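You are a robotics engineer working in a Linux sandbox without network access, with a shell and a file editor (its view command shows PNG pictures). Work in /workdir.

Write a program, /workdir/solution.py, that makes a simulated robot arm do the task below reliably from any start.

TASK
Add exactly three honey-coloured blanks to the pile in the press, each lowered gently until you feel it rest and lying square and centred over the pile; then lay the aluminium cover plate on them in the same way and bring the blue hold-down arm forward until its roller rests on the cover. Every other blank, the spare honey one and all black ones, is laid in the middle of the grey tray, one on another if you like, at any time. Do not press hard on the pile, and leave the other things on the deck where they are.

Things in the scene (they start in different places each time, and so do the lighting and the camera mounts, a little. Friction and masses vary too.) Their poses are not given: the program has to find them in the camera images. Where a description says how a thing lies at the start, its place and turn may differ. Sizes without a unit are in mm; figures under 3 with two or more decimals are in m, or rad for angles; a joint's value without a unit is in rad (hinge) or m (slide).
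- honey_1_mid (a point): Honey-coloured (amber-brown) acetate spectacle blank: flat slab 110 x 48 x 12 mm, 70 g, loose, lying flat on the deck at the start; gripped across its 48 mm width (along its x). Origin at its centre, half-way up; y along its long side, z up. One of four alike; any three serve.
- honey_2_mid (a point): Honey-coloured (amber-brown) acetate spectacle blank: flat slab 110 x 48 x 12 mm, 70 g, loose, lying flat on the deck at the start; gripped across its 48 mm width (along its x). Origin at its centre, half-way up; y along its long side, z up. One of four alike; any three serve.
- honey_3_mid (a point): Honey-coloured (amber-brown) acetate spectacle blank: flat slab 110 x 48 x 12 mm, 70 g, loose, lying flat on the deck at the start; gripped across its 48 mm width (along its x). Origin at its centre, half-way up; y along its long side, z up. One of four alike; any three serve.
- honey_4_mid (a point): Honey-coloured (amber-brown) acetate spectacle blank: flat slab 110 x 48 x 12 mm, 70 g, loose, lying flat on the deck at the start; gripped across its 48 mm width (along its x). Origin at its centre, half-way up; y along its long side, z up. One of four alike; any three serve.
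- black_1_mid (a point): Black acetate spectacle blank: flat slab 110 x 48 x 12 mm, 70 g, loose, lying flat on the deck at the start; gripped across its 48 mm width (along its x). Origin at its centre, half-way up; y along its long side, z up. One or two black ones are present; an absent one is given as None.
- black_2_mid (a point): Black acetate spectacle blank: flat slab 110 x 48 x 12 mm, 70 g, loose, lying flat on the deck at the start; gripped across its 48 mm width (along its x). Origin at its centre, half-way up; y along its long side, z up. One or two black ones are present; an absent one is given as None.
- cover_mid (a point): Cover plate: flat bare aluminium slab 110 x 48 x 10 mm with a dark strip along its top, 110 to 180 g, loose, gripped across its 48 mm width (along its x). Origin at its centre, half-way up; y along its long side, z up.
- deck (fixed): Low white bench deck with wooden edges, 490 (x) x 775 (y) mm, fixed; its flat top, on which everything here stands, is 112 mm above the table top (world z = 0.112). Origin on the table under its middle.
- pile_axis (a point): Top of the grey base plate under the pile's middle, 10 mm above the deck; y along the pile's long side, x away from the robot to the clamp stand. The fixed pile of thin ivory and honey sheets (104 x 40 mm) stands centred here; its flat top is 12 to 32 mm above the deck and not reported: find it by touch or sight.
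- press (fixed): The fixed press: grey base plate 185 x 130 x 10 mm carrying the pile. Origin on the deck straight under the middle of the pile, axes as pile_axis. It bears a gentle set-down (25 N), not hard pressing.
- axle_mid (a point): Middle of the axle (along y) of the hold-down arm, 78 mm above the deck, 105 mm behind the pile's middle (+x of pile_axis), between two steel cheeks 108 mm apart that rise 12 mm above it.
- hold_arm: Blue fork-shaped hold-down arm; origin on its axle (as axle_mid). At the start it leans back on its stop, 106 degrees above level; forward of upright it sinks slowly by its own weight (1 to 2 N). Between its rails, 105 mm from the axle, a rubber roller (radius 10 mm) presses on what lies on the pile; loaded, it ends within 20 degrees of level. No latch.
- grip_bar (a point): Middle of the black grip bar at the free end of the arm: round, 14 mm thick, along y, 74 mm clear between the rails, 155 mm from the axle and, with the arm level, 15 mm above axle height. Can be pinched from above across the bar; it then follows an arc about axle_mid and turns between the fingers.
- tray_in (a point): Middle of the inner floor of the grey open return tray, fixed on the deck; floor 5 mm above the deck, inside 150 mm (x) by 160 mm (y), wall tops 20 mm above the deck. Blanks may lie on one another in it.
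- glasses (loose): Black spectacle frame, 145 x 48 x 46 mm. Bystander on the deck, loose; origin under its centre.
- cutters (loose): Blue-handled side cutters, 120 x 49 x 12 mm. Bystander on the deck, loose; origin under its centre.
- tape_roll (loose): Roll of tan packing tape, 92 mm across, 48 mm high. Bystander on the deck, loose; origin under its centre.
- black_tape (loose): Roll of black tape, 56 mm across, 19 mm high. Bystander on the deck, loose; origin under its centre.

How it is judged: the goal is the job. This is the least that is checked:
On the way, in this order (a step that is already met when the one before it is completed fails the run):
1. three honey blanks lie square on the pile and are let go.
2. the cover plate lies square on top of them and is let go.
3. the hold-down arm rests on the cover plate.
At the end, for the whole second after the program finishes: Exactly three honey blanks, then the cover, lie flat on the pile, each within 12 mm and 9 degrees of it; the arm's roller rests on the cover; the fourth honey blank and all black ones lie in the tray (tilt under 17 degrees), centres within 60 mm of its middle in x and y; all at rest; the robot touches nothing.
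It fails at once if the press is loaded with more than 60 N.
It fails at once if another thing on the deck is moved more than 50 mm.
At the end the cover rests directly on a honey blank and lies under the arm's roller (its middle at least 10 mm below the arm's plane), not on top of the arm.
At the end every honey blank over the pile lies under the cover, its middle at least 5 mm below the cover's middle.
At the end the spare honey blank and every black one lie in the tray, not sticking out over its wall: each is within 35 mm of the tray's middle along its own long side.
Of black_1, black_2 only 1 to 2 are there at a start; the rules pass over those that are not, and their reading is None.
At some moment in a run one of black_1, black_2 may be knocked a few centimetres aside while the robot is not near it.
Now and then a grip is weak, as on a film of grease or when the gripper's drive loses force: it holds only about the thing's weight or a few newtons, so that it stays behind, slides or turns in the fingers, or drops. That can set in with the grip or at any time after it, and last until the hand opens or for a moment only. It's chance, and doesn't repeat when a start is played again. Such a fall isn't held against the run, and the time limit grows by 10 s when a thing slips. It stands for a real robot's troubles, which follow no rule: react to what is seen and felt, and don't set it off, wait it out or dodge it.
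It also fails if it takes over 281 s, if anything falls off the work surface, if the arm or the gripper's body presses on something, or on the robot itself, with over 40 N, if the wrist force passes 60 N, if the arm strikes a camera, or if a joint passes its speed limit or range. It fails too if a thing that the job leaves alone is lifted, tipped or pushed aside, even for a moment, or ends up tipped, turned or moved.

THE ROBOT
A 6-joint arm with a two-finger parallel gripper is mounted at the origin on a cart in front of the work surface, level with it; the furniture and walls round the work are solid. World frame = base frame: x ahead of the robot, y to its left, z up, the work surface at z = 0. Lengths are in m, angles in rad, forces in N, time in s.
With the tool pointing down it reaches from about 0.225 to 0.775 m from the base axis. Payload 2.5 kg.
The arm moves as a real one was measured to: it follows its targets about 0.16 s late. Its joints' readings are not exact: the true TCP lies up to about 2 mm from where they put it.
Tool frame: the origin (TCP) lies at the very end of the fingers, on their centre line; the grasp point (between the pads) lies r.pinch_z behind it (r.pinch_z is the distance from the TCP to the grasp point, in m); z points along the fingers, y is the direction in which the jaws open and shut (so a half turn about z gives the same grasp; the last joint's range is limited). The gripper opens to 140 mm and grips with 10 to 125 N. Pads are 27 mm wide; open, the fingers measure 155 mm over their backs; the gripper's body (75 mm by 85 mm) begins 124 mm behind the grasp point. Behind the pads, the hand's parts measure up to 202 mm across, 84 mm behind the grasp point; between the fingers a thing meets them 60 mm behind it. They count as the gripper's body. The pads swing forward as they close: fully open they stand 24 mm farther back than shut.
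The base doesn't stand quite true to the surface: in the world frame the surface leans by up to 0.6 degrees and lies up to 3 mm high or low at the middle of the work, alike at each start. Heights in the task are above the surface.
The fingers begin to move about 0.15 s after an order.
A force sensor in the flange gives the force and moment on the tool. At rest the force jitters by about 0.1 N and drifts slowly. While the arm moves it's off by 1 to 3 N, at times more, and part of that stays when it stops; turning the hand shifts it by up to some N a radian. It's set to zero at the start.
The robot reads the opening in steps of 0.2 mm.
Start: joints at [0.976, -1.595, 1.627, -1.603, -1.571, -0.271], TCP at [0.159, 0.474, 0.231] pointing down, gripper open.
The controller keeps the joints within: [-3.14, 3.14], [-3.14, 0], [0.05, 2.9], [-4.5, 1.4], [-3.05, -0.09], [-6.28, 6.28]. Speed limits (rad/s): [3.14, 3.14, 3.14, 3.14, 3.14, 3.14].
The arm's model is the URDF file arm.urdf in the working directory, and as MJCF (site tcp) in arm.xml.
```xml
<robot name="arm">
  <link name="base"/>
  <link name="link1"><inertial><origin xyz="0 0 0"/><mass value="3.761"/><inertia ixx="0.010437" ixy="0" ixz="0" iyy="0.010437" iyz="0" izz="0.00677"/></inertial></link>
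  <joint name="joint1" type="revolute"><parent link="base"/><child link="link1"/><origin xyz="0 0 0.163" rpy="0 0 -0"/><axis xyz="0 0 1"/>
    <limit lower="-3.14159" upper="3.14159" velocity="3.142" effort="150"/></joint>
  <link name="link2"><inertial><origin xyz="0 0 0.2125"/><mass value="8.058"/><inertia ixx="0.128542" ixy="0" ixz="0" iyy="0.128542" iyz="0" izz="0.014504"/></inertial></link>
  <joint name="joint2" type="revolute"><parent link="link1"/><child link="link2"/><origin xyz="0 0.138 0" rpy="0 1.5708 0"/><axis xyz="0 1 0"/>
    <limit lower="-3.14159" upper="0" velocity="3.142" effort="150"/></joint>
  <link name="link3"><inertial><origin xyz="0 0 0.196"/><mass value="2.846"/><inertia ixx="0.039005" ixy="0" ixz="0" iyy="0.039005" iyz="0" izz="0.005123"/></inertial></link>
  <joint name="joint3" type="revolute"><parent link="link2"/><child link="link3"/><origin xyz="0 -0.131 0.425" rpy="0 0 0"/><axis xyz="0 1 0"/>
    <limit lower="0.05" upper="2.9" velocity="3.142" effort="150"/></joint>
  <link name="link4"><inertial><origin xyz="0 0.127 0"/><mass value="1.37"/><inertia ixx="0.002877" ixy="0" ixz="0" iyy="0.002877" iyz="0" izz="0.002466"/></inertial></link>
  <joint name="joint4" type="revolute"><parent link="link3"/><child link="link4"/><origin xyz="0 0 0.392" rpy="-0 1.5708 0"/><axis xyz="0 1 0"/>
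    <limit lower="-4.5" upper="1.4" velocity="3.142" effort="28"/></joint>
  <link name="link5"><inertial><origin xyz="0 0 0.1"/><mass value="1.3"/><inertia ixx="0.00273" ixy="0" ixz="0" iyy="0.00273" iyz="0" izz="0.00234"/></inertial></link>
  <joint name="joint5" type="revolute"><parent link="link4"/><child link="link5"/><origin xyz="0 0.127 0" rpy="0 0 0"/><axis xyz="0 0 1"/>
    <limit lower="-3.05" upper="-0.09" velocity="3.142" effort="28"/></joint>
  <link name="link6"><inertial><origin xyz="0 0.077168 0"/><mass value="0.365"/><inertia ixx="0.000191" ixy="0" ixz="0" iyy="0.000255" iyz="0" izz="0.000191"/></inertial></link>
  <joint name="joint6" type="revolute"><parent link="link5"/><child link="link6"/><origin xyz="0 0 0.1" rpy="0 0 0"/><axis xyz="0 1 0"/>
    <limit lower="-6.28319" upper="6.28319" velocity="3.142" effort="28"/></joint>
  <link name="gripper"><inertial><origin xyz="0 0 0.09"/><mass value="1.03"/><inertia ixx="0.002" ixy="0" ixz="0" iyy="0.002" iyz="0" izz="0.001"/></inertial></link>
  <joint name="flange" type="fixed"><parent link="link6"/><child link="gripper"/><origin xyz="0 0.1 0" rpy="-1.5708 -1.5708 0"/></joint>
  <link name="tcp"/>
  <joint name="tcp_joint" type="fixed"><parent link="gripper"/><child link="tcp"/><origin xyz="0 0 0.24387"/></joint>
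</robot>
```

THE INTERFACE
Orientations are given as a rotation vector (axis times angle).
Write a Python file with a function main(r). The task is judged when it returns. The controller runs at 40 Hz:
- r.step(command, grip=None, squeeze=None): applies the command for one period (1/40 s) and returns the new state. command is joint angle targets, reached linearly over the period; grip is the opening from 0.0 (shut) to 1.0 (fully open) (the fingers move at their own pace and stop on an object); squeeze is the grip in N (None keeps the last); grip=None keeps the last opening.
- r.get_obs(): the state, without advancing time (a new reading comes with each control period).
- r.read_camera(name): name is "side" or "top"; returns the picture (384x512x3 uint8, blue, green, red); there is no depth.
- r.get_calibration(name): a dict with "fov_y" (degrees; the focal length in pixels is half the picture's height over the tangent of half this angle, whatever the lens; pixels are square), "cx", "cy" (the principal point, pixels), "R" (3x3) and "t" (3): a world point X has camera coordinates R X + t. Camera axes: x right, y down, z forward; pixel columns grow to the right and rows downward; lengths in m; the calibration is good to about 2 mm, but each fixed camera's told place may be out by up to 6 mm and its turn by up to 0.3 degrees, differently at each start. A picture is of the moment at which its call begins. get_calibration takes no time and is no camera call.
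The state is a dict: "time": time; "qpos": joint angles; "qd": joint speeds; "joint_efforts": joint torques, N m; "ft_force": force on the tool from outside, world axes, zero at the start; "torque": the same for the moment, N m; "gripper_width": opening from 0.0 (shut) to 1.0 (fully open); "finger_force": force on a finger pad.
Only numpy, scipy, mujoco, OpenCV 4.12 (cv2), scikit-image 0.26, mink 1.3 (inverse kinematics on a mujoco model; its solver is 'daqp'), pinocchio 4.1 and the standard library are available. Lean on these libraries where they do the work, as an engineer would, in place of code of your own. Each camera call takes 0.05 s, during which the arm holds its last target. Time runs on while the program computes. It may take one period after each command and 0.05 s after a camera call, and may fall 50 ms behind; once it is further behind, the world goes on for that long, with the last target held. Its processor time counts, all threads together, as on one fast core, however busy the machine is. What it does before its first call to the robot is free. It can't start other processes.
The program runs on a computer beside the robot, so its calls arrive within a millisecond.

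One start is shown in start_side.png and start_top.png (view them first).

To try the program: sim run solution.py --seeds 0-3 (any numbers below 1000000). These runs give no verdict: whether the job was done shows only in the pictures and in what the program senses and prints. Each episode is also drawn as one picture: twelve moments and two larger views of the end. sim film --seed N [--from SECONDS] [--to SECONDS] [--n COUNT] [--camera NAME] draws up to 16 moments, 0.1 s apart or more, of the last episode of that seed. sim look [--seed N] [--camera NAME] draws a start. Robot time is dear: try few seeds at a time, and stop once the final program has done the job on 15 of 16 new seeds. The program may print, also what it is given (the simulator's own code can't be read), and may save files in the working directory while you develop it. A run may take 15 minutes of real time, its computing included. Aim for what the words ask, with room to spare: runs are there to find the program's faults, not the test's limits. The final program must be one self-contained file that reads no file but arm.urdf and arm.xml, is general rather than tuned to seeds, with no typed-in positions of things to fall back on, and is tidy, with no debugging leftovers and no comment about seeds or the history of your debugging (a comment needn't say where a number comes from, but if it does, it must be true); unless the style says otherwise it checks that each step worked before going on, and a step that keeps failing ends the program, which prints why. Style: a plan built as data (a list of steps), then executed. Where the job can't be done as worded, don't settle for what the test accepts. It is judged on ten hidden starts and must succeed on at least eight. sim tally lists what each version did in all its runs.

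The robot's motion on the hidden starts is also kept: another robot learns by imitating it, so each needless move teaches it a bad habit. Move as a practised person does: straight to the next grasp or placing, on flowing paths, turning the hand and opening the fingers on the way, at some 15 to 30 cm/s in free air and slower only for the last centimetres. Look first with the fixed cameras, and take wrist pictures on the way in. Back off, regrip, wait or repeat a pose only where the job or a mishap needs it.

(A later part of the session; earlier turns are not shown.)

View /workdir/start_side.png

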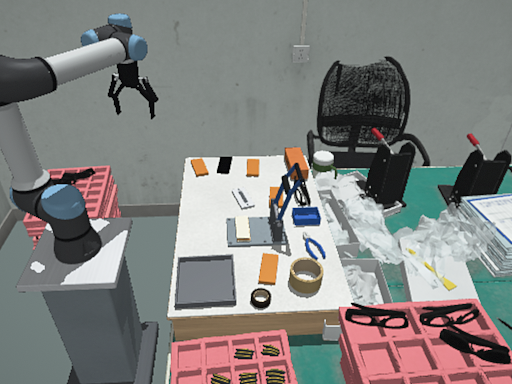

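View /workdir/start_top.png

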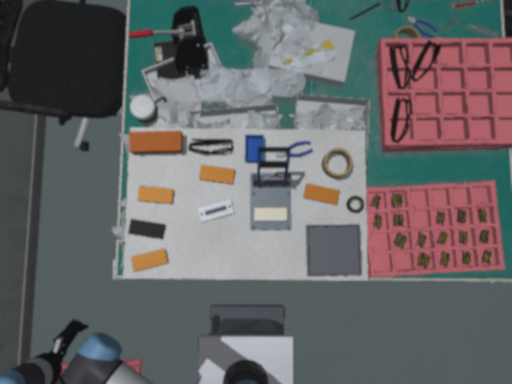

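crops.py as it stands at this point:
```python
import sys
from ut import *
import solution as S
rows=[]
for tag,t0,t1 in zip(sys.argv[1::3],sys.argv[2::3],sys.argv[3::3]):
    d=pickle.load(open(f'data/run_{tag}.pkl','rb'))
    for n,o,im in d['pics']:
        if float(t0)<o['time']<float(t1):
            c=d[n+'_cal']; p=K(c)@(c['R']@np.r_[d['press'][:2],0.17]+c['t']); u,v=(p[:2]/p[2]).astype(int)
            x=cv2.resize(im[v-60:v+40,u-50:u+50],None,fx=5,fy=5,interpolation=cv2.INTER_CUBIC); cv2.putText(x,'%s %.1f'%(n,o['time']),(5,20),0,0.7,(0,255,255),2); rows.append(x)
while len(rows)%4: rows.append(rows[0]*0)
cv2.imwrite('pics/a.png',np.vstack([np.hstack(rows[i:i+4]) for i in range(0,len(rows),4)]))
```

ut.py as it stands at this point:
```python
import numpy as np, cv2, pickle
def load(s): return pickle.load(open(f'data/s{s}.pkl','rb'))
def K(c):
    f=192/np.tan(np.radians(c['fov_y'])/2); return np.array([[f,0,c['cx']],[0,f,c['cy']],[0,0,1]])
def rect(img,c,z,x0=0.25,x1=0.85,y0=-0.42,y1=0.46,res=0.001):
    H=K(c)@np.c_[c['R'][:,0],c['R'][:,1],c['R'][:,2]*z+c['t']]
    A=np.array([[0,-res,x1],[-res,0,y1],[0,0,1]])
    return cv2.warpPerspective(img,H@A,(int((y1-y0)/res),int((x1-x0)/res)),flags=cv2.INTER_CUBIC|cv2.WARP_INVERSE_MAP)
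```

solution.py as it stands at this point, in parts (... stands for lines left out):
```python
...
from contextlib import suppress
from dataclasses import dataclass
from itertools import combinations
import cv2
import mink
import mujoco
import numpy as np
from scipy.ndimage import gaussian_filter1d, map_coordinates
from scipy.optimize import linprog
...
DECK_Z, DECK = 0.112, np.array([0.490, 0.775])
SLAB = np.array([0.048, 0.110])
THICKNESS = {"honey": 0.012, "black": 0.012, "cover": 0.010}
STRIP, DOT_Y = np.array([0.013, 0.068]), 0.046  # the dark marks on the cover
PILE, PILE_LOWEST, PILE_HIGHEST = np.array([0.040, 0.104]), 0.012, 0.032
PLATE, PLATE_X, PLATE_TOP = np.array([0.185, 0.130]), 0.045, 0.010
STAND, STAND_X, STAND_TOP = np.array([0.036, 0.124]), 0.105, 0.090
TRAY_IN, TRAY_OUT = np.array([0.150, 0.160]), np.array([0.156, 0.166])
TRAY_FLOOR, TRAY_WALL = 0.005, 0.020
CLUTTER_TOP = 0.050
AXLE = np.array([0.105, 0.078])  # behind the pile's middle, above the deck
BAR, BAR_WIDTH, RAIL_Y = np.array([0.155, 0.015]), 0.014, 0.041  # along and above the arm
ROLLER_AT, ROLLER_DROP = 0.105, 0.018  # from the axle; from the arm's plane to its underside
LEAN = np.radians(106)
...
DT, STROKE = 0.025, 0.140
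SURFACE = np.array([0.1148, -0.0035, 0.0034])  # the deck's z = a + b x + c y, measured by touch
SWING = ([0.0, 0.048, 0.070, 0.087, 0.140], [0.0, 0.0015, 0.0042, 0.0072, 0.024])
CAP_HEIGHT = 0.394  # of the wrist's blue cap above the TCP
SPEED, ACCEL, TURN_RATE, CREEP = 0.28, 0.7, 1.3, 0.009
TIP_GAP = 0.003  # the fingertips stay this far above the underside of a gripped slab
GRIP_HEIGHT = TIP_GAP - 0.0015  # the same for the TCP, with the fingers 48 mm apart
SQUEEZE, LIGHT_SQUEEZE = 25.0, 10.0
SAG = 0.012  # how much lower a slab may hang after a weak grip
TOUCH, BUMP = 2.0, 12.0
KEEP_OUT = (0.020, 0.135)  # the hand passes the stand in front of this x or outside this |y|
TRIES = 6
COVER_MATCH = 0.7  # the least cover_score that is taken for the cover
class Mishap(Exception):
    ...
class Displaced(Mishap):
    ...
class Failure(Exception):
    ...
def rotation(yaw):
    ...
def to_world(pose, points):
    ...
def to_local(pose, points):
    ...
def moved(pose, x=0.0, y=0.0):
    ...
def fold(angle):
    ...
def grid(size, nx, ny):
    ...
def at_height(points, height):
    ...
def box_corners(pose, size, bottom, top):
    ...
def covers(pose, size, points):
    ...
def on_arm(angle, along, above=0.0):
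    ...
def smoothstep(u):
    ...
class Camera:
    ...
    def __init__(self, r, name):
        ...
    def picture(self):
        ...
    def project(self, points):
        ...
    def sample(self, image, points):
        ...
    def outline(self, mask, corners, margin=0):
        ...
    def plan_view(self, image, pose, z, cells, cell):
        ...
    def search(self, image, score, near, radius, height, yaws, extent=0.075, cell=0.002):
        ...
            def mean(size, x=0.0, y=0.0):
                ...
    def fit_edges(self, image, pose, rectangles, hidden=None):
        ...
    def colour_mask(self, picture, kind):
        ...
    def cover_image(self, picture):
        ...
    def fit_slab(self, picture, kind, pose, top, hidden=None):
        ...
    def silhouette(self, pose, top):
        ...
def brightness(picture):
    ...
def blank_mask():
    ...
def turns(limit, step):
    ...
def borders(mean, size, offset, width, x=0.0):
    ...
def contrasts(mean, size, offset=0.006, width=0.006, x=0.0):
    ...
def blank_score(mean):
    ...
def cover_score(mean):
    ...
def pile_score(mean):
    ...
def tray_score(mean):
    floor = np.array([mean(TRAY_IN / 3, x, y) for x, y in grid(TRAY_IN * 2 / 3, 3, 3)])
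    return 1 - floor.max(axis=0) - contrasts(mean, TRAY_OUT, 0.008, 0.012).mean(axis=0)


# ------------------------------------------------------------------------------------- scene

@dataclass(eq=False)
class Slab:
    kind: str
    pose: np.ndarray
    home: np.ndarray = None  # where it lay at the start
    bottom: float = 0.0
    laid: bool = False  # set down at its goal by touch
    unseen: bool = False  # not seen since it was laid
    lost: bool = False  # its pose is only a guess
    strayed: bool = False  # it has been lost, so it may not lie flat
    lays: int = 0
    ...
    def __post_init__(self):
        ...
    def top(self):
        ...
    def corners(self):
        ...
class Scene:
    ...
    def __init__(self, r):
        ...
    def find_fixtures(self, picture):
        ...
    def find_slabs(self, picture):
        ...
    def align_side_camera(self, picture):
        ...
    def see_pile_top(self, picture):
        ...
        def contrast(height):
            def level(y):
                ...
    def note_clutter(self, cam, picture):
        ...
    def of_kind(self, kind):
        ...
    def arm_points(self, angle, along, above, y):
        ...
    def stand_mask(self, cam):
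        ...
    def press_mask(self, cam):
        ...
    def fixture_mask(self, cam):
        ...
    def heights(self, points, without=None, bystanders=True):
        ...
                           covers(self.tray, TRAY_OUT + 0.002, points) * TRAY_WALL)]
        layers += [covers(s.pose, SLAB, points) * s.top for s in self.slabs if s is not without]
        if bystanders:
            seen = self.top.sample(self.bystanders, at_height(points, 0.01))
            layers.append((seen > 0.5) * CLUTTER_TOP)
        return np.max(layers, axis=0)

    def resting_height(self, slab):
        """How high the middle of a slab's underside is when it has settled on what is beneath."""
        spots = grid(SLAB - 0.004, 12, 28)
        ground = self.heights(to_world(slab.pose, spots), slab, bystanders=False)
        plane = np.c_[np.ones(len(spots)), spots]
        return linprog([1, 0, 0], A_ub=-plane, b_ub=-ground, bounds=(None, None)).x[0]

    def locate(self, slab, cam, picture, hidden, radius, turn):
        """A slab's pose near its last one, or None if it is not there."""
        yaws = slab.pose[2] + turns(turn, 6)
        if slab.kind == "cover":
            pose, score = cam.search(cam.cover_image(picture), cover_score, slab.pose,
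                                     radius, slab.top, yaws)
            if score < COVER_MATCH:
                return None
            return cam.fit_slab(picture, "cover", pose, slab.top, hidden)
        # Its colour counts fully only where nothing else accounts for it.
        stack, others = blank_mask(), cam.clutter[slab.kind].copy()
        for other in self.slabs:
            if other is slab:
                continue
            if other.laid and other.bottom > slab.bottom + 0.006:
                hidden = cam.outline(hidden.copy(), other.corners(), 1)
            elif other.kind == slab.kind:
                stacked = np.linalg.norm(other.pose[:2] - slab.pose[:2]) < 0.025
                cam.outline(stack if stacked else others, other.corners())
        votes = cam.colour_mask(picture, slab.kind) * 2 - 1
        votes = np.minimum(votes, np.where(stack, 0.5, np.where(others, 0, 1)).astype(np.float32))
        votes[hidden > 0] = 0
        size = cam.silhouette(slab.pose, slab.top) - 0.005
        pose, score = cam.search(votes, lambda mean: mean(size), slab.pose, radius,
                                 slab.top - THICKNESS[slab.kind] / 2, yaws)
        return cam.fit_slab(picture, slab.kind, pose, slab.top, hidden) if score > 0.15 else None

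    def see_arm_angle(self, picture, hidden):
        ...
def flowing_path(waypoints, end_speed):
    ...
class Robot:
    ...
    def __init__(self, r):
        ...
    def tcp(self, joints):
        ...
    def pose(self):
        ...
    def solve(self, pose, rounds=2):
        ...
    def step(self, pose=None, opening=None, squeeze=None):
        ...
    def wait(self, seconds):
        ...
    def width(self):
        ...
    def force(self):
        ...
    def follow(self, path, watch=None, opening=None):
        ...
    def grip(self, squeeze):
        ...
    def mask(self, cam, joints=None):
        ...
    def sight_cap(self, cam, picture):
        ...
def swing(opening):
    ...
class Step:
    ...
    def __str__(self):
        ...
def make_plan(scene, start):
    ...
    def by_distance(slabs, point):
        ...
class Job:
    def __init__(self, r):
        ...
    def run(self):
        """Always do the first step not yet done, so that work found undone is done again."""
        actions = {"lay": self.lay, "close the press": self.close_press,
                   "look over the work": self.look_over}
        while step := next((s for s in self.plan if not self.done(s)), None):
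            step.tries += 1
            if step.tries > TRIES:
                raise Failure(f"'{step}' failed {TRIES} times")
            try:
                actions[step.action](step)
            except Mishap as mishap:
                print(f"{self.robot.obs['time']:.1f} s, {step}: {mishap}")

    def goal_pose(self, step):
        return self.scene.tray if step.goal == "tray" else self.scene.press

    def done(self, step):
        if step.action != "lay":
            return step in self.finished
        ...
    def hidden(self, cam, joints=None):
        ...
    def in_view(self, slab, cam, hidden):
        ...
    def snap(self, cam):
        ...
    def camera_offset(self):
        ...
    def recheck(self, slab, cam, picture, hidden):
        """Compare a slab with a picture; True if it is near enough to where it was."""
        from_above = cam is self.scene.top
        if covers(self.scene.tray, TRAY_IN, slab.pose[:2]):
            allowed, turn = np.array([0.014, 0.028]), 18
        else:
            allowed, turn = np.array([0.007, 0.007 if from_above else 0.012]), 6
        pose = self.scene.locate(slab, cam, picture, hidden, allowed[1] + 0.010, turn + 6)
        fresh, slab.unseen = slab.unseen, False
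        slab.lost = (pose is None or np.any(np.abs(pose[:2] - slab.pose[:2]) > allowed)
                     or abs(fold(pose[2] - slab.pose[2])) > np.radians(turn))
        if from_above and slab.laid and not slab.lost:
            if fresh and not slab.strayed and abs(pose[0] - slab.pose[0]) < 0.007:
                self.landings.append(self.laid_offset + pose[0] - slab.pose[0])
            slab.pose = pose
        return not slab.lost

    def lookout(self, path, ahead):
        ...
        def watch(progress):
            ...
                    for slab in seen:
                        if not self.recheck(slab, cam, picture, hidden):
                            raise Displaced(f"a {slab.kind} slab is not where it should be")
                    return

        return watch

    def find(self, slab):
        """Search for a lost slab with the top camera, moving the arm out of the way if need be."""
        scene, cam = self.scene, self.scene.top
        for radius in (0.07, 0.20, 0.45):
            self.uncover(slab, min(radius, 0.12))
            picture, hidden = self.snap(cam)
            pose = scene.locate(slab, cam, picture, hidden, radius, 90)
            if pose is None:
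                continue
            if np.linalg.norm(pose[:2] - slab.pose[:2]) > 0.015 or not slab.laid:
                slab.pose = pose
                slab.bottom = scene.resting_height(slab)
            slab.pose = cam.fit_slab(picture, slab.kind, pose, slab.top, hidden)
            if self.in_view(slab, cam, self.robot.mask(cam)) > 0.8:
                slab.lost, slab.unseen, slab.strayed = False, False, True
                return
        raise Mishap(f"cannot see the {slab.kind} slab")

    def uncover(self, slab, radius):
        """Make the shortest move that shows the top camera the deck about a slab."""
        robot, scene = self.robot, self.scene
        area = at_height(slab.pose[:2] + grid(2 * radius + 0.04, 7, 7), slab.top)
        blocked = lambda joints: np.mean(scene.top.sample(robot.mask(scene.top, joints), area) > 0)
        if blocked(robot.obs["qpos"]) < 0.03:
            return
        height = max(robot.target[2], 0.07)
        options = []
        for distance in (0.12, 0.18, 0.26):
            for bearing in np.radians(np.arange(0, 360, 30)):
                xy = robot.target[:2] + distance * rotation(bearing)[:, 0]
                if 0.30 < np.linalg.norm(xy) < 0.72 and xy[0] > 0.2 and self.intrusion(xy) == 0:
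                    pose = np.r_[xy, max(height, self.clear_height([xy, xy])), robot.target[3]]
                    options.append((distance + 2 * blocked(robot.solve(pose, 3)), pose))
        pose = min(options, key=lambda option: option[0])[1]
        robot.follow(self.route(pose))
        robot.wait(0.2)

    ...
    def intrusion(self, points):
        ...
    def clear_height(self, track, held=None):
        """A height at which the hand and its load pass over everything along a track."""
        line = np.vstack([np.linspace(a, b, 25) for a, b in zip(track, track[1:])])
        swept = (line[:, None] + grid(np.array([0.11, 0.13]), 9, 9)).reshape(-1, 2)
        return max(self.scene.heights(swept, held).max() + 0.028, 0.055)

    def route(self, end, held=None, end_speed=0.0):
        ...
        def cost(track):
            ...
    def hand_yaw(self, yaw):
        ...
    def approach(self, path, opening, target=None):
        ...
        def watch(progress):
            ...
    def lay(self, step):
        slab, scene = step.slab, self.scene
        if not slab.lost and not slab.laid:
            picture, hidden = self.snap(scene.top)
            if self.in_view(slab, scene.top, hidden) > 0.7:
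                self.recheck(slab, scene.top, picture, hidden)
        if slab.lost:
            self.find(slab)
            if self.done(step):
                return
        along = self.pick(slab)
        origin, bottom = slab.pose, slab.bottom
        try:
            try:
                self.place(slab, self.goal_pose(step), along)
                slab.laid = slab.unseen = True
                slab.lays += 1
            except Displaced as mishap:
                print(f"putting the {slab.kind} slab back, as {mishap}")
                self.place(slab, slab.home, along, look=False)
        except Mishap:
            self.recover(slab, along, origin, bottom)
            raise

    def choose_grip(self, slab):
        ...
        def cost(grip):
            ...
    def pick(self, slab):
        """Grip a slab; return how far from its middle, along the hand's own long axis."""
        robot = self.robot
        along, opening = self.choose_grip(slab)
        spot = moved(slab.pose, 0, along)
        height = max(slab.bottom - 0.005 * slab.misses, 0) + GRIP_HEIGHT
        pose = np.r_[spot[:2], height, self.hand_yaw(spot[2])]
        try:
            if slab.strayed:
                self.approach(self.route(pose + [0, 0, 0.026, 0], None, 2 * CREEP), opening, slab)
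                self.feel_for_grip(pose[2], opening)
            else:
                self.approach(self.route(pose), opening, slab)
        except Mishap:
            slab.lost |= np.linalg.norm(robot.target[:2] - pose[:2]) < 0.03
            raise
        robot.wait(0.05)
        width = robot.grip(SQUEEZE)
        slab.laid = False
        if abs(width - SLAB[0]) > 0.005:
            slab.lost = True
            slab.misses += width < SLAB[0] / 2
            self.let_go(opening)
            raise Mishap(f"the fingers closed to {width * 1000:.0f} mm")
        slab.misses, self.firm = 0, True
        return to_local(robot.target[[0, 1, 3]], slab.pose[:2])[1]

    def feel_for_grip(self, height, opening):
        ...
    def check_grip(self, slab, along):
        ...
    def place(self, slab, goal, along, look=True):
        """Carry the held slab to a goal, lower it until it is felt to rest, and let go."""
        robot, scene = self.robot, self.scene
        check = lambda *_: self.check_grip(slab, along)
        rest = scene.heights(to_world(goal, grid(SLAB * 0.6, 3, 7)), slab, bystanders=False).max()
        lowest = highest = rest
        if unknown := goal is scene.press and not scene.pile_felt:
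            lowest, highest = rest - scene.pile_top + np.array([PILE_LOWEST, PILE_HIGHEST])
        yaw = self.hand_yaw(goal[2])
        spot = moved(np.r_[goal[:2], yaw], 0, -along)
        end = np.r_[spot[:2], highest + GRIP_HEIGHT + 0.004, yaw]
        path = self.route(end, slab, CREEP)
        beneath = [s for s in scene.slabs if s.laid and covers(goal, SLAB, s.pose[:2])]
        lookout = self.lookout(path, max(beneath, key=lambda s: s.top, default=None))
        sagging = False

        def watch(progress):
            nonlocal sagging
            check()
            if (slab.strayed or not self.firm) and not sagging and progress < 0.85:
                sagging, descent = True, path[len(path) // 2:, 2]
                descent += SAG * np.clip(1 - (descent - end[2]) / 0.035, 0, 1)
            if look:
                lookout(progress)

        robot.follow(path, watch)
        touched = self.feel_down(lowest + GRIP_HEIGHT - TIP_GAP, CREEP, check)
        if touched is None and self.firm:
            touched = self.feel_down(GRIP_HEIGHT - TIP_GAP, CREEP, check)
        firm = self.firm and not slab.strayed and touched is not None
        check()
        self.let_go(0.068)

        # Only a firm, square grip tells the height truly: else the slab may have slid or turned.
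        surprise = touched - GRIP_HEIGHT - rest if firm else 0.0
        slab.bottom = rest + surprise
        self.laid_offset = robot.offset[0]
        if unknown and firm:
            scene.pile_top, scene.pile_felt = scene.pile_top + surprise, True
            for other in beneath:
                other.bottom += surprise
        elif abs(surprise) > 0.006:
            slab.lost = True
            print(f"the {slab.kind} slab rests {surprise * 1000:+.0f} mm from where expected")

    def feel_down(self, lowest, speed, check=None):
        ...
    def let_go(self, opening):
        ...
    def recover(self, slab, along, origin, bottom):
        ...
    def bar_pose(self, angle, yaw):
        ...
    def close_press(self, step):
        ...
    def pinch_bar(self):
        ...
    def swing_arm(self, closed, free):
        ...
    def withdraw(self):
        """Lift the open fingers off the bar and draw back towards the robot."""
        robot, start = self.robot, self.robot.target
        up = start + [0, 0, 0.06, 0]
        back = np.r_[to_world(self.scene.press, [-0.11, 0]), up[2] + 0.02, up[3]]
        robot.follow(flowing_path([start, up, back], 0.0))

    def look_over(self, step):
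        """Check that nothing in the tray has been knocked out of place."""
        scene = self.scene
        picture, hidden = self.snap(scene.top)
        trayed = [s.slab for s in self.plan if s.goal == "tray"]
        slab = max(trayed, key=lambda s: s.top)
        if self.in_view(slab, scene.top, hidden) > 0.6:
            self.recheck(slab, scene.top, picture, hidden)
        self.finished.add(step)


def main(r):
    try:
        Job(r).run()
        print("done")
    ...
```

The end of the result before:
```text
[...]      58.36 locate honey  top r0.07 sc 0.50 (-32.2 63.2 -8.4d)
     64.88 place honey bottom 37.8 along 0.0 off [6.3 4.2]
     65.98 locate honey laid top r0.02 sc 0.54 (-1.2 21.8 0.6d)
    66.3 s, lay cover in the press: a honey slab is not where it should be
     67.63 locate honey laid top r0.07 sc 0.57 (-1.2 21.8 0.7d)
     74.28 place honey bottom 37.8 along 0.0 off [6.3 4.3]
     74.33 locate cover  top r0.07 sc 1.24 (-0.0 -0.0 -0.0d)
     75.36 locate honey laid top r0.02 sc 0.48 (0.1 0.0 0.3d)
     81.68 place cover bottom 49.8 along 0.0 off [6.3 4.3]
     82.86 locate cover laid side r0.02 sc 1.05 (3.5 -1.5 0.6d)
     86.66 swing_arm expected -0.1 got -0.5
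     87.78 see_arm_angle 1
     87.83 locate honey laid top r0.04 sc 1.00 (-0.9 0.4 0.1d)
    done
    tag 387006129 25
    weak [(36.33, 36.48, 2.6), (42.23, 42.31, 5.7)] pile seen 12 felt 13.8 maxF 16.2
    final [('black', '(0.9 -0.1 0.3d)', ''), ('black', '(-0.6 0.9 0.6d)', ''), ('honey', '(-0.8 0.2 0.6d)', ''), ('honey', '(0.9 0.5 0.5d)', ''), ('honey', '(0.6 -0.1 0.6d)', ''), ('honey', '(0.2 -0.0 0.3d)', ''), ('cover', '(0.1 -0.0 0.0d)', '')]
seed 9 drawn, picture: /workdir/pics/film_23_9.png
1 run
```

```bash
cd /workdir; python3 crops.py 387006129 32 33 387006129 53 75.5 387006129 87.8 87.9
```

View /workdir/pics/a.png

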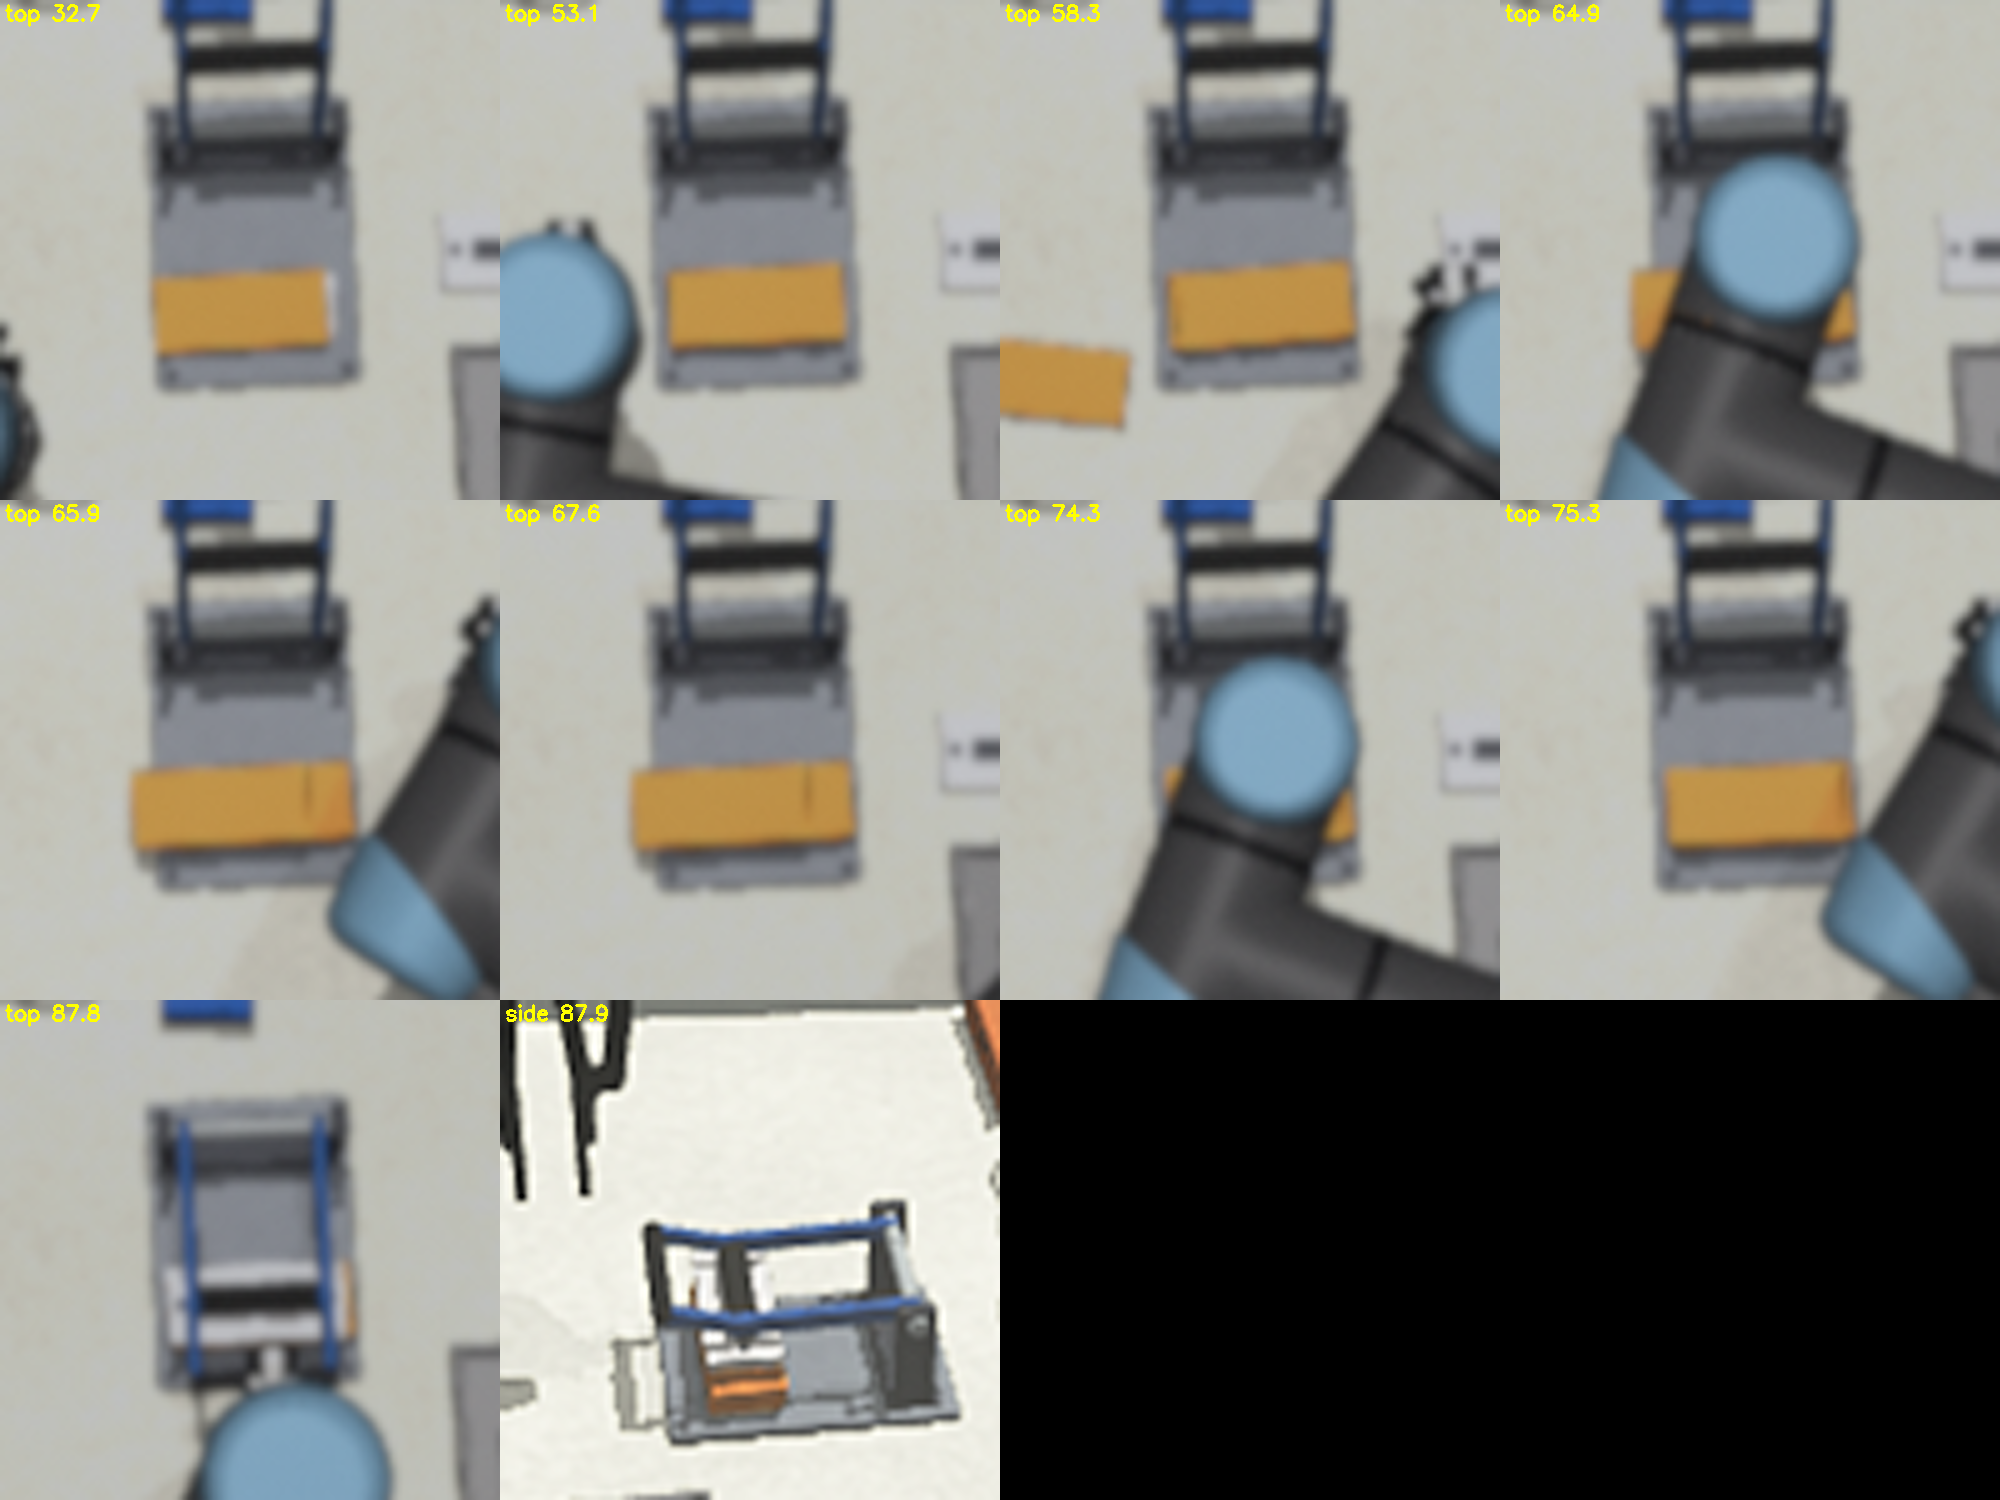

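```bash
cd /workdir; python3 - <<'E'
s=open('solution.py').read()
def rep(a,b):
    global s
    assert s.count(a)==1,(s.count(a),a); s=s.replace(a,b)
def between(a,b,new):
    global s
    i=s.index(a); j=s.index(b,i); s=s[:i]+new+s[j:]
rep('''    strayed: bool = False  # it has been lost, so it may not lie flat
''','''    unsure: bool = False  # it has fallen on something, so its height is only reckoned
    droop: float = 0.0  # how far its lower end lies below its middle
''')
between('''    def resting_height''','''    def locate''','''    def settle(self, slab):
        """Reckon the height and lean at which a slab has come to rest on what is beneath it."""
        spots = grid(SLAB - 0.004, 12, 28)
        ground = self.heights(to_world(slab.pose, spots), slab, bystanders=False)
        plane = np.c_[np.ones(len(spots)), spots]
        slab.bottom, _, slope = linprog([1, 0, 0], A_ub=-plane, b_ub=-ground, bounds=(None, None)).x
        slab.droop = min(abs(slope) * SLAB[1] / 2, slab.bottom)

    def stack(self, goal):
        """The slabs laid at a goal, from the bottom up."""
        slabs = [s for s in self.slabs if s.laid and covers(goal, SLAB, s.pose[:2])]
        return sorted(slabs, key=lambda s: s.top)

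''')
between('''    def find(self''','''    def uncover''','''    def find(self, slab):
        """Search for a lost slab with the top camera, moving the arm out of the way if need be."""
        scene, cam = self.scene, self.scene.top
        for radius in (0.10, 0.20, 0.45):
            self.uncover(slab, min(0.7 * radius, 0.12))
            picture, hidden = self.snap(cam)
            pose = scene.locate(slab, cam, picture, hidden, radius, 90)
            if pose is None:
                continue
            shift = np.linalg.norm(pose[:2] - slab.pose[:2])
            slab.pose = pose
            if shift > 0.012 or not slab.laid:
                scene.settle(slab)
                slab.unsure |= slab.bottom > 0.001
            slab.pose = cam.fit_slab(picture, slab.kind, pose, slab.top, hidden)
            if shift < radius - 0.01 and self.in_view(slab, cam, self.robot.mask(cam)) > 0.8:
                slab.lost = slab.unseen = False
                break
        else:
            raise Mishap(f"cannot see the {slab.kind} slab")
        # In falling it may have struck the top of a stack.
        for goal in (scene.press, scene.tray):
            for other in scene.stack(goal)[-1:]:
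                touching = covers(other.pose, SLAB, to_world(slab.pose, grid(SLAB, 5, 12))).any()
                if not touching and self.in_view(other, cam, hidden) > 0.85:
                    self.recheck(other, cam, picture, hidden)

''')
rep("if fresh and not slab.strayed and abs","if fresh and abs")
rep('''            self.find(slab)
            if self.done(step):
                return
''','''            self.find(slab)
            if self.next_step() is not step:
                return
''')
rep("while step := next((s for s in self.plan if not self.done(s)), None):","while step := self.next_step():")
rep('''    def goal_pose(''','''    def next_step(self):
        return next((step for step in self.plan if not self.done(step)), None)

    def goal_pose(''')
rep("            if slab.strayed:\n","            if slab.unsure:\n")
rep('''            slab.lost |= np.linalg.norm(robot.target[:2] - pose[:2]) < 0.03
''','''            if np.linalg.norm(robot.target[:2] - pose[:2]) < 0.03:
                slab.lost = slab.unsure = True
''')
rep('''            slab.lost = True
            slab.misses''','''            slab.lost = slab.unsure = True
            slab.misses''')
rep('''        return max(self.scene.heights(swept, held).max() + 0.028, 0.055)''','''        clear = max(self.scene.heights(swept, held).max() + 0.028, 0.055)
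        return clear + (held.droop if held else 0.0)''')
rep('''            lowest, highest = rest - scene.pile_top + np.array([PILE_LOWEST, PILE_HIGHEST])
''','''            lowest, highest = rest - scene.pile_top + PILE_LOWEST, rest + 0.005
        if slab.unsure:
            highest += slab.droop + 0.006
''')
rep('''        beneath = [s for s in scene.slabs if s.laid and covers(goal, SLAB, s.pose[:2])]
        lookout = self.lookout(path, max(beneath, key=lambda s: s.top, default=None))
''','''        beneath = scene.stack(goal)
        lookout = self.lookout(path, beneath[-1] if beneath else None)
''')
rep("if (slab.strayed or not self.firm) and not","if not self.firm and not")
rep("and not slab.strayed and touched","and not slab.unsure and touched")
rep("        slab.bottom = rest + surprise\n","        slab.bottom, slab.droop, slab.unsure = rest + surprise, 0.0, False\n")
rep('''        slab.lost = True
        slab.bottom = scene.resting_height(slab)
''','''        slab.lost = True
        scene.settle(slab)
''')
between('''    def look_over''','''

def main''','''    def look_over(self, step):
        """Check that the stack in the tray has not been knocked out of place."""
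        cam = self.scene.top
        slab = max((s.slab for s in self.plan if s.goal == "tray"), key=lambda s: s.top)
        if self.in_view(slab, cam, self.hidden(cam)) < 0.6:
            self.uncover(slab, 0.04)
        if not self.recheck(slab, cam, *self.snap(cam)):
            raise Mishap("the stack in the tray has moved")
        self.finished.add(step)
''')
open('solution.py','w').write(s)
E
python3 - <<'E'
from ut import *
import solution as S
class R:
    def __init__(s,d): s.d=d
    def get_calibration(s,n): return s.d[n+'_cal']
    def read_camera(s,n): return s.d[n][0]
print([round(S.Scene(R(load(s))).pile_top*1e3) for s in range(12)])
E
cat > inj2.py <<'E'


# as if the first black were knocked in the tray after its check; and lose the bar half-way
_pl2 = Job.place
_K = [1]
def _p2(self, slab, goal, along, look=True):
    if _K[0] and goal is self.scene.tray and slab.kind == 'black':
        _K[0] = 0; _pl2(self, slab, moved(goal, 0.03, 0.01), along, look); slab.pose = goal.copy(); slab.laid = True; slab.lays = 1
        _K.append(slab); return
    if len(_K) > 1: _K.pop().unseen = False
    return _pl2(self, slab, goal, along, look)
Job.place = _p2
_lo = Job.lookout
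def _l2(self, path, ahead):
    if len(_K) > 1: _K[1].unseen = False
    return _lo(self, path, ahead)
Job.lookout = _l2
_sw = Job.swing_arm
def _s2(self, closed, free):
    rb = self.robot; st = rb.step
    def step(pose=None, opening=None, squeeze=None):
        st(pose, opening, squeeze)
        if pose is not None and pose[2] < 0.19 and not _ST.get('bar'):
            _ST['bar'] = 1; print(_t(), 'INJECT BAR LOSS'); st(opening=0.03); rb.wait(0.2); rb.obs['gripper_width'] = 0
    rb.step = step; _sw(self, closed, free); rb.step = st
Job.swing_arm = _s2
E
mk(){ cat solution.py tail.py > $1; sed "s/DROPLIST/$2/" inj.py >> $1; }
mk i1.py "[('honey','press',0.095,1),('cover','press',0.03,0)]"; cat inj2.py >> i1.py
mk i2.py "[('black','tray',0.11,0),('honey','tray',0.09,0),('honey','press',0.075,2)]"
sim run i1.py --seeds 11 ; sim run i2.py --seeds 10
```

```text
[22, 23, 13, 26, 32, 12, 25, 27, 15, 12, 17, 26]
seed 11: stopped at 4.12 s: the program stopped with an error, or used up its computing time (4.12 s, 0.82 s of it while the program computed)
  peaks (forces smoothed over 0.04 s; joint_speed as a share of its limit): {'wrist_N': 3.37, 'joint_speed': 0.22}
  printed:
    Traceback (most recent call last):
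      File "/workdir/i1.py", line 1237, in main
        _main(sp)
        ~~~~~^^^^
      File "/workdir/i1.py", line 1190, in main
        Job(r).run()
        ~~~~~~~~~~^^
      File "/workdir/i1.py", line 733, in run
        actions[step.action](step)
        ~~~~~~~~~~~~~~~~~~~~^^^^^^
      File "/workdir/i1.py", line 939, in lay
        self.place(slab, self.goal_pose(step), along)
        ~~~~~~~~~~^^^^^^^^^^^^^^^^^^^^^^^^^^^^^^^^^^^
      File "/workdir/i1.py", line 1278, in _p2
        _K[0] = 0; _pl2(self, slab, moved(goal, 0.03, 0.01), along, look); slab.pose = goal.copy(); slab.laid = True; slab.lays = 1
                   ~~~~^^^^^^^^^^^^^^^^^^^^^^^^^^^^^^^^^^^^^^^^^^^^^^^^^^
      File "/workdir/i1.py", line 1257, in _pl
        if slab.lays == 0 and not slab.strayed:
                                  ^^^^^^^^^^^^
    AttributeError: 'Slab' object has no attribute 'strayed'
    tag 805214133 1
    weak [] pile seen 26 felt 26.0 maxF 11.9
    final [('black', '(103.9 354.8 -4.5d)', ''), ('black', '(145.1 -22.9 -6.6d)', ''), ('honey', '(-101.0 350.3 -15.6d)', ''), ('honey', '(-9.6 317.8 -1.7d)', ''), ('honey', '(-119.1 297.0 -4.2d)', ''), ('honey', '(105.3 315.0 -3.5d)', ''), ('cover', '(-19.0 154.5 -8.4d)', '')]
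seed 11 drawn, picture: /workdir/pics/film_24_11.png
1 run
seed 10: stopped at 3.69 s: the program stopped with an error, or used up its computing time (3.69 s, 0.82 s of it while the program computed)
  peaks (forces smoothed over 0.04 s; joint_speed as a share of its limit): {'wrist_N': 3.7, 'joint_speed': 0.24}
  printed:
    Traceback (most recent call last):
      File "/workdir/i2.py", line 1237, in main
        _main(sp)
        ~~~~~^^^^
      File "/workdir/i2.py", line 1190, in main
        Job(r).run()
        ~~~~~~~~~~^^
      File "/workdir/i2.py", line 733, in run
        actions[step.action](step)
        ~~~~~~~~~~~~~~~~~~~~^^^^^^
      File "/workdir/i2.py", line 939, in lay
        self.place(slab, self.goal_pose(step), along)
        ~~~~~~~~~~^^^^^^^^^^^^^^^^^^^^^^^^^^^^^^^^^^^
      File "/workdir/i2.py", line 1257, in _pl
        if slab.lays == 0 and not slab.strayed:
                                  ^^^^^^^^^^^^
    AttributeError: 'Slab' object has no attribute 'strayed'
    tag 452453278 1
    weak [] pile seen 17 felt 17.0 maxF 11.8
    final [('black', '(82.1 486.3 -8.1d)', ''), ('honey', '(183.7 23.5 1.0d)', ''), ('honey', '(49.5 151.0 13.1d)', ''), ('honey', '(187.5 185.7 6.7d)', ''), ('honey', '(172.1 307.1 15.0d)', ''), ('cover', '(-50.0 336.9 18.5d)', '')]
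seed 10 drawn, picture: /workdir/pics/film_25_10.png
1 run
```

```bash
cd /workdir; sed -i 's/ and not slab.strayed//' inj.py
python3 - <<'E'
s=open('solution.py').read()
a="            lowest, highest = rest - scene.pile_top + PILE_LOWEST, rest + 0.005\n"
assert a in s
s=s.replace(a,"            lowest += PILE_LOWEST - scene.pile_top\n            highest += min(PILE_HIGHEST - scene.pile_top, 0.007)\n")
open('solution.py','w').write(s)
E
mk(){ cat solution.py tail.py > $1; sed "s/DROPLIST/$2/" inj.py >> $1; }
mk i1.py "[('honey','press',0.095,1),('cover','press',0.03,0)]"; cat inj2.py >> i1.py
mk i2.py "[('black','tray',0.11,0),('honey','tray',0.09,0),('honey','press',0.075,2)]"
wc solution.py; sim run i1.py --seeds 11 ; sim run i2.py --seeds 10
```

```text
 1194  6578 56226 solution.py
seed 11: ran (70.54 s, 0.77 s of it while the program computed)
  peaks (forces smoothed over 0.04 s; joint_speed as a share of its limit): {'wrist_N': 9.18, 'joint_speed': 0.52}
  printed:
      7.37 place black bottom 5.3 along 0.0 off [-11.2   2.2]
    7.7 s, lay black in the tray: bumped into something
      9.89 locate black laid top r0.04 sc 0.41 (32.6 8.3 0.4d)
    putting the black slab back, as a black slab is not where it should be
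     11.94 place black bottom 0.1 along 0.0 off [-7.4  3.4]
     13.57 locate black laid top r0.10 sc 0.99 (32.4 8.8 0.6d)
     13.57 choose_grip (0, 0.058)
     14.19 locate black laid top r0.04 sc 0.99 (-0.0 -0.0 -0.0d)
     19.52 place black bottom 5.0 along -0.0 off [-7.3  3.4]
     19.57 locate black  top r0.02 sc 0.80 (-1.6 0.4 0.4d)
     20.07 locate black  top r0.02 sc 0.79 (-1.7 0.4 0.4d)
     20.54 locate black laid side r0.04 sc 0.58 (2.7 -3.8 -1.2d)
     21.82 locate black laid top r0.04 sc 0.94 (-0.9 -0.1 0.1d)
     24.19 place black bottom 16.2 along 0.0 off [-7.5  3.5]
     25.37 locate black laid top r0.04 sc 0.48 (-0.5 2.1 -0.2d)
     28.12 locate black laid top r0.04 sc 0.53 (6.2 0.7 1.1d)
     29.74 place honey bottom 29.2 along 0.0 off [-8.   3.4]
     30.87 locate honey laid top r0.04 sc 0.99 (1.2 -0.5 0.0d)
     35.94 place honey bottom 30.4 along 0.0 off [-7.5  3.4]
     36.92 locate honey laid top r0.02 sc 0.97 (-0.5 -1.2 0.5d)
     39.59 INJECT DROP [ 0.459  0.12   0.077 -0.117]
    40.4 s, lay honey in the press: it slipped from the fingers
     41.54 locate honey  top r0.10 sc 0.96 (-34.0 -7.7 -23.8d)
     41.54 locate honey laid top r0.02 sc 0.99 (0.7 -1.0 -3.3d)
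     41.54 choose_grip (0, 0.058)
     47.39 place honey bottom 42.4 along 0.0 off [-8.   3.4]
     48.79 locate honey laid side r0.02 sc 0.53 (1.8 -1.8 0.9d)
     52.89 place honey bottom 54.4 along 0.0 off [-8.   3.4]
     53.87 locate honey laid top r0.02 sc 0.49 (-0.0 -0.6 -0.3d)
     55.79 INJECT DROP [ 0.503  0.059  0.101 -0.132]
    56.6 s, lay cover in the press: it slipped from the fingers
     58.27 locate cover  top r0.10 sc 1.24 (1.6 -3.7 -2.1d)
     58.27 locate honey laid top r0.04 sc 1.00 (-0.0 0.6 0.2d)
     64.19 place cover bottom 66.4 along 0.0 off [-8.   3.3]
     65.32 locate cover laid side r0.02 sc 1.24 (1.4 -2.3 0.0d)
     67.52 INJECT BAR LOSS
     67.74 swing_arm expected 9.0 got 48.7
     69.09 see_arm_angle 10
     69.14 locate honey laid top r0.04 sc 1.00 (-0.0 -0.0 -0.0d)
    done
    tag 452747098 23
    weak [] pile seen 26 felt 30.4 maxF 18.7
    final [('black', '(-0.8 -0.2 0.1d)', ''), ('black', '(5.8 2.7 0.9d)', ''), ('honey', '(1.3 -0.1 0.2d)', ''), ('honey', '(0.4 -2.2 -2.8d)', ''), ('honey', '(0.1 -0.0 0.0d)', ''), ('honey', '(0.1 -0.6 -0.3d)', ''), ('cover', '(0.1 -0.0 0.0d)', '')]
seed 11 drawn, picture: /workdir/pics/film_26_11.png
1 run
seed 10: stopped at 26.92 s: the force at the wrist passed 60 N (26.92 s, 0.81 s of it while the program computed)
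  peaks (forces smoothed over 0.04 s; joint_speed as a share of its limit): {'wrist_N': 62.07, 'joint_speed': 0.24}
  printed:
      5.31 INJECT DROP [ 0.474 -0.096  0.055  0.021]
    6.1 s, lay black in the tray: it slipped from the fingers
      7.43 locate black  top r0.10 sc 0.91 (3.5 11.2 0.2d)
     13.73 place black bottom 5.0 along 0.0 off [-2.3  2.9]
     14.76 locate black laid side r0.04 sc 0.37 (1.6 -5.3 -0.9d)
     16.36 INJECT DROP [ 0.581 -0.235  0.054  0.07 ]
     16.61 locate black laid side r0.04 sc 0.42 (1.7 -5.3 -1.0d)
    17.1 s, lay honey in the tray: it slipped from the fingers
     18.33 locate honey  top r0.10 sc 0.99 (-11.1 -0.9 -1.7d)
    21.8 s, lay honey in the tray: the fingers closed to 43 mm
    22.1 s, lay honey in the tray: bumped into something
     23.38 locate honey  top r0.10 sc 0.97 (3.6 0.5 0.8d)
     23.38 locate black laid top r0.04 sc 0.99 (3.0 -1.1 -1.9d)
    tag 683948810 6
    weak [] pile seen 17 felt 17.0 maxF 70.8
    final [('black', '(3.1 -1.3 -1.9d)', ''), ('honey', '(54.3 5.8 -0.6d)', ''), ('honey', '(49.5 151.0 13.1d)', ''), ('honey', '(187.5 185.7 6.7d)', ''), ('honey', '(172.1 307.1 15.0d)', ''), ('cover', '(-50.0 336.9 18.5d)', '')]
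seed 10 drawn, picture: /workdir/pics/film_27_10.png
1 run
```

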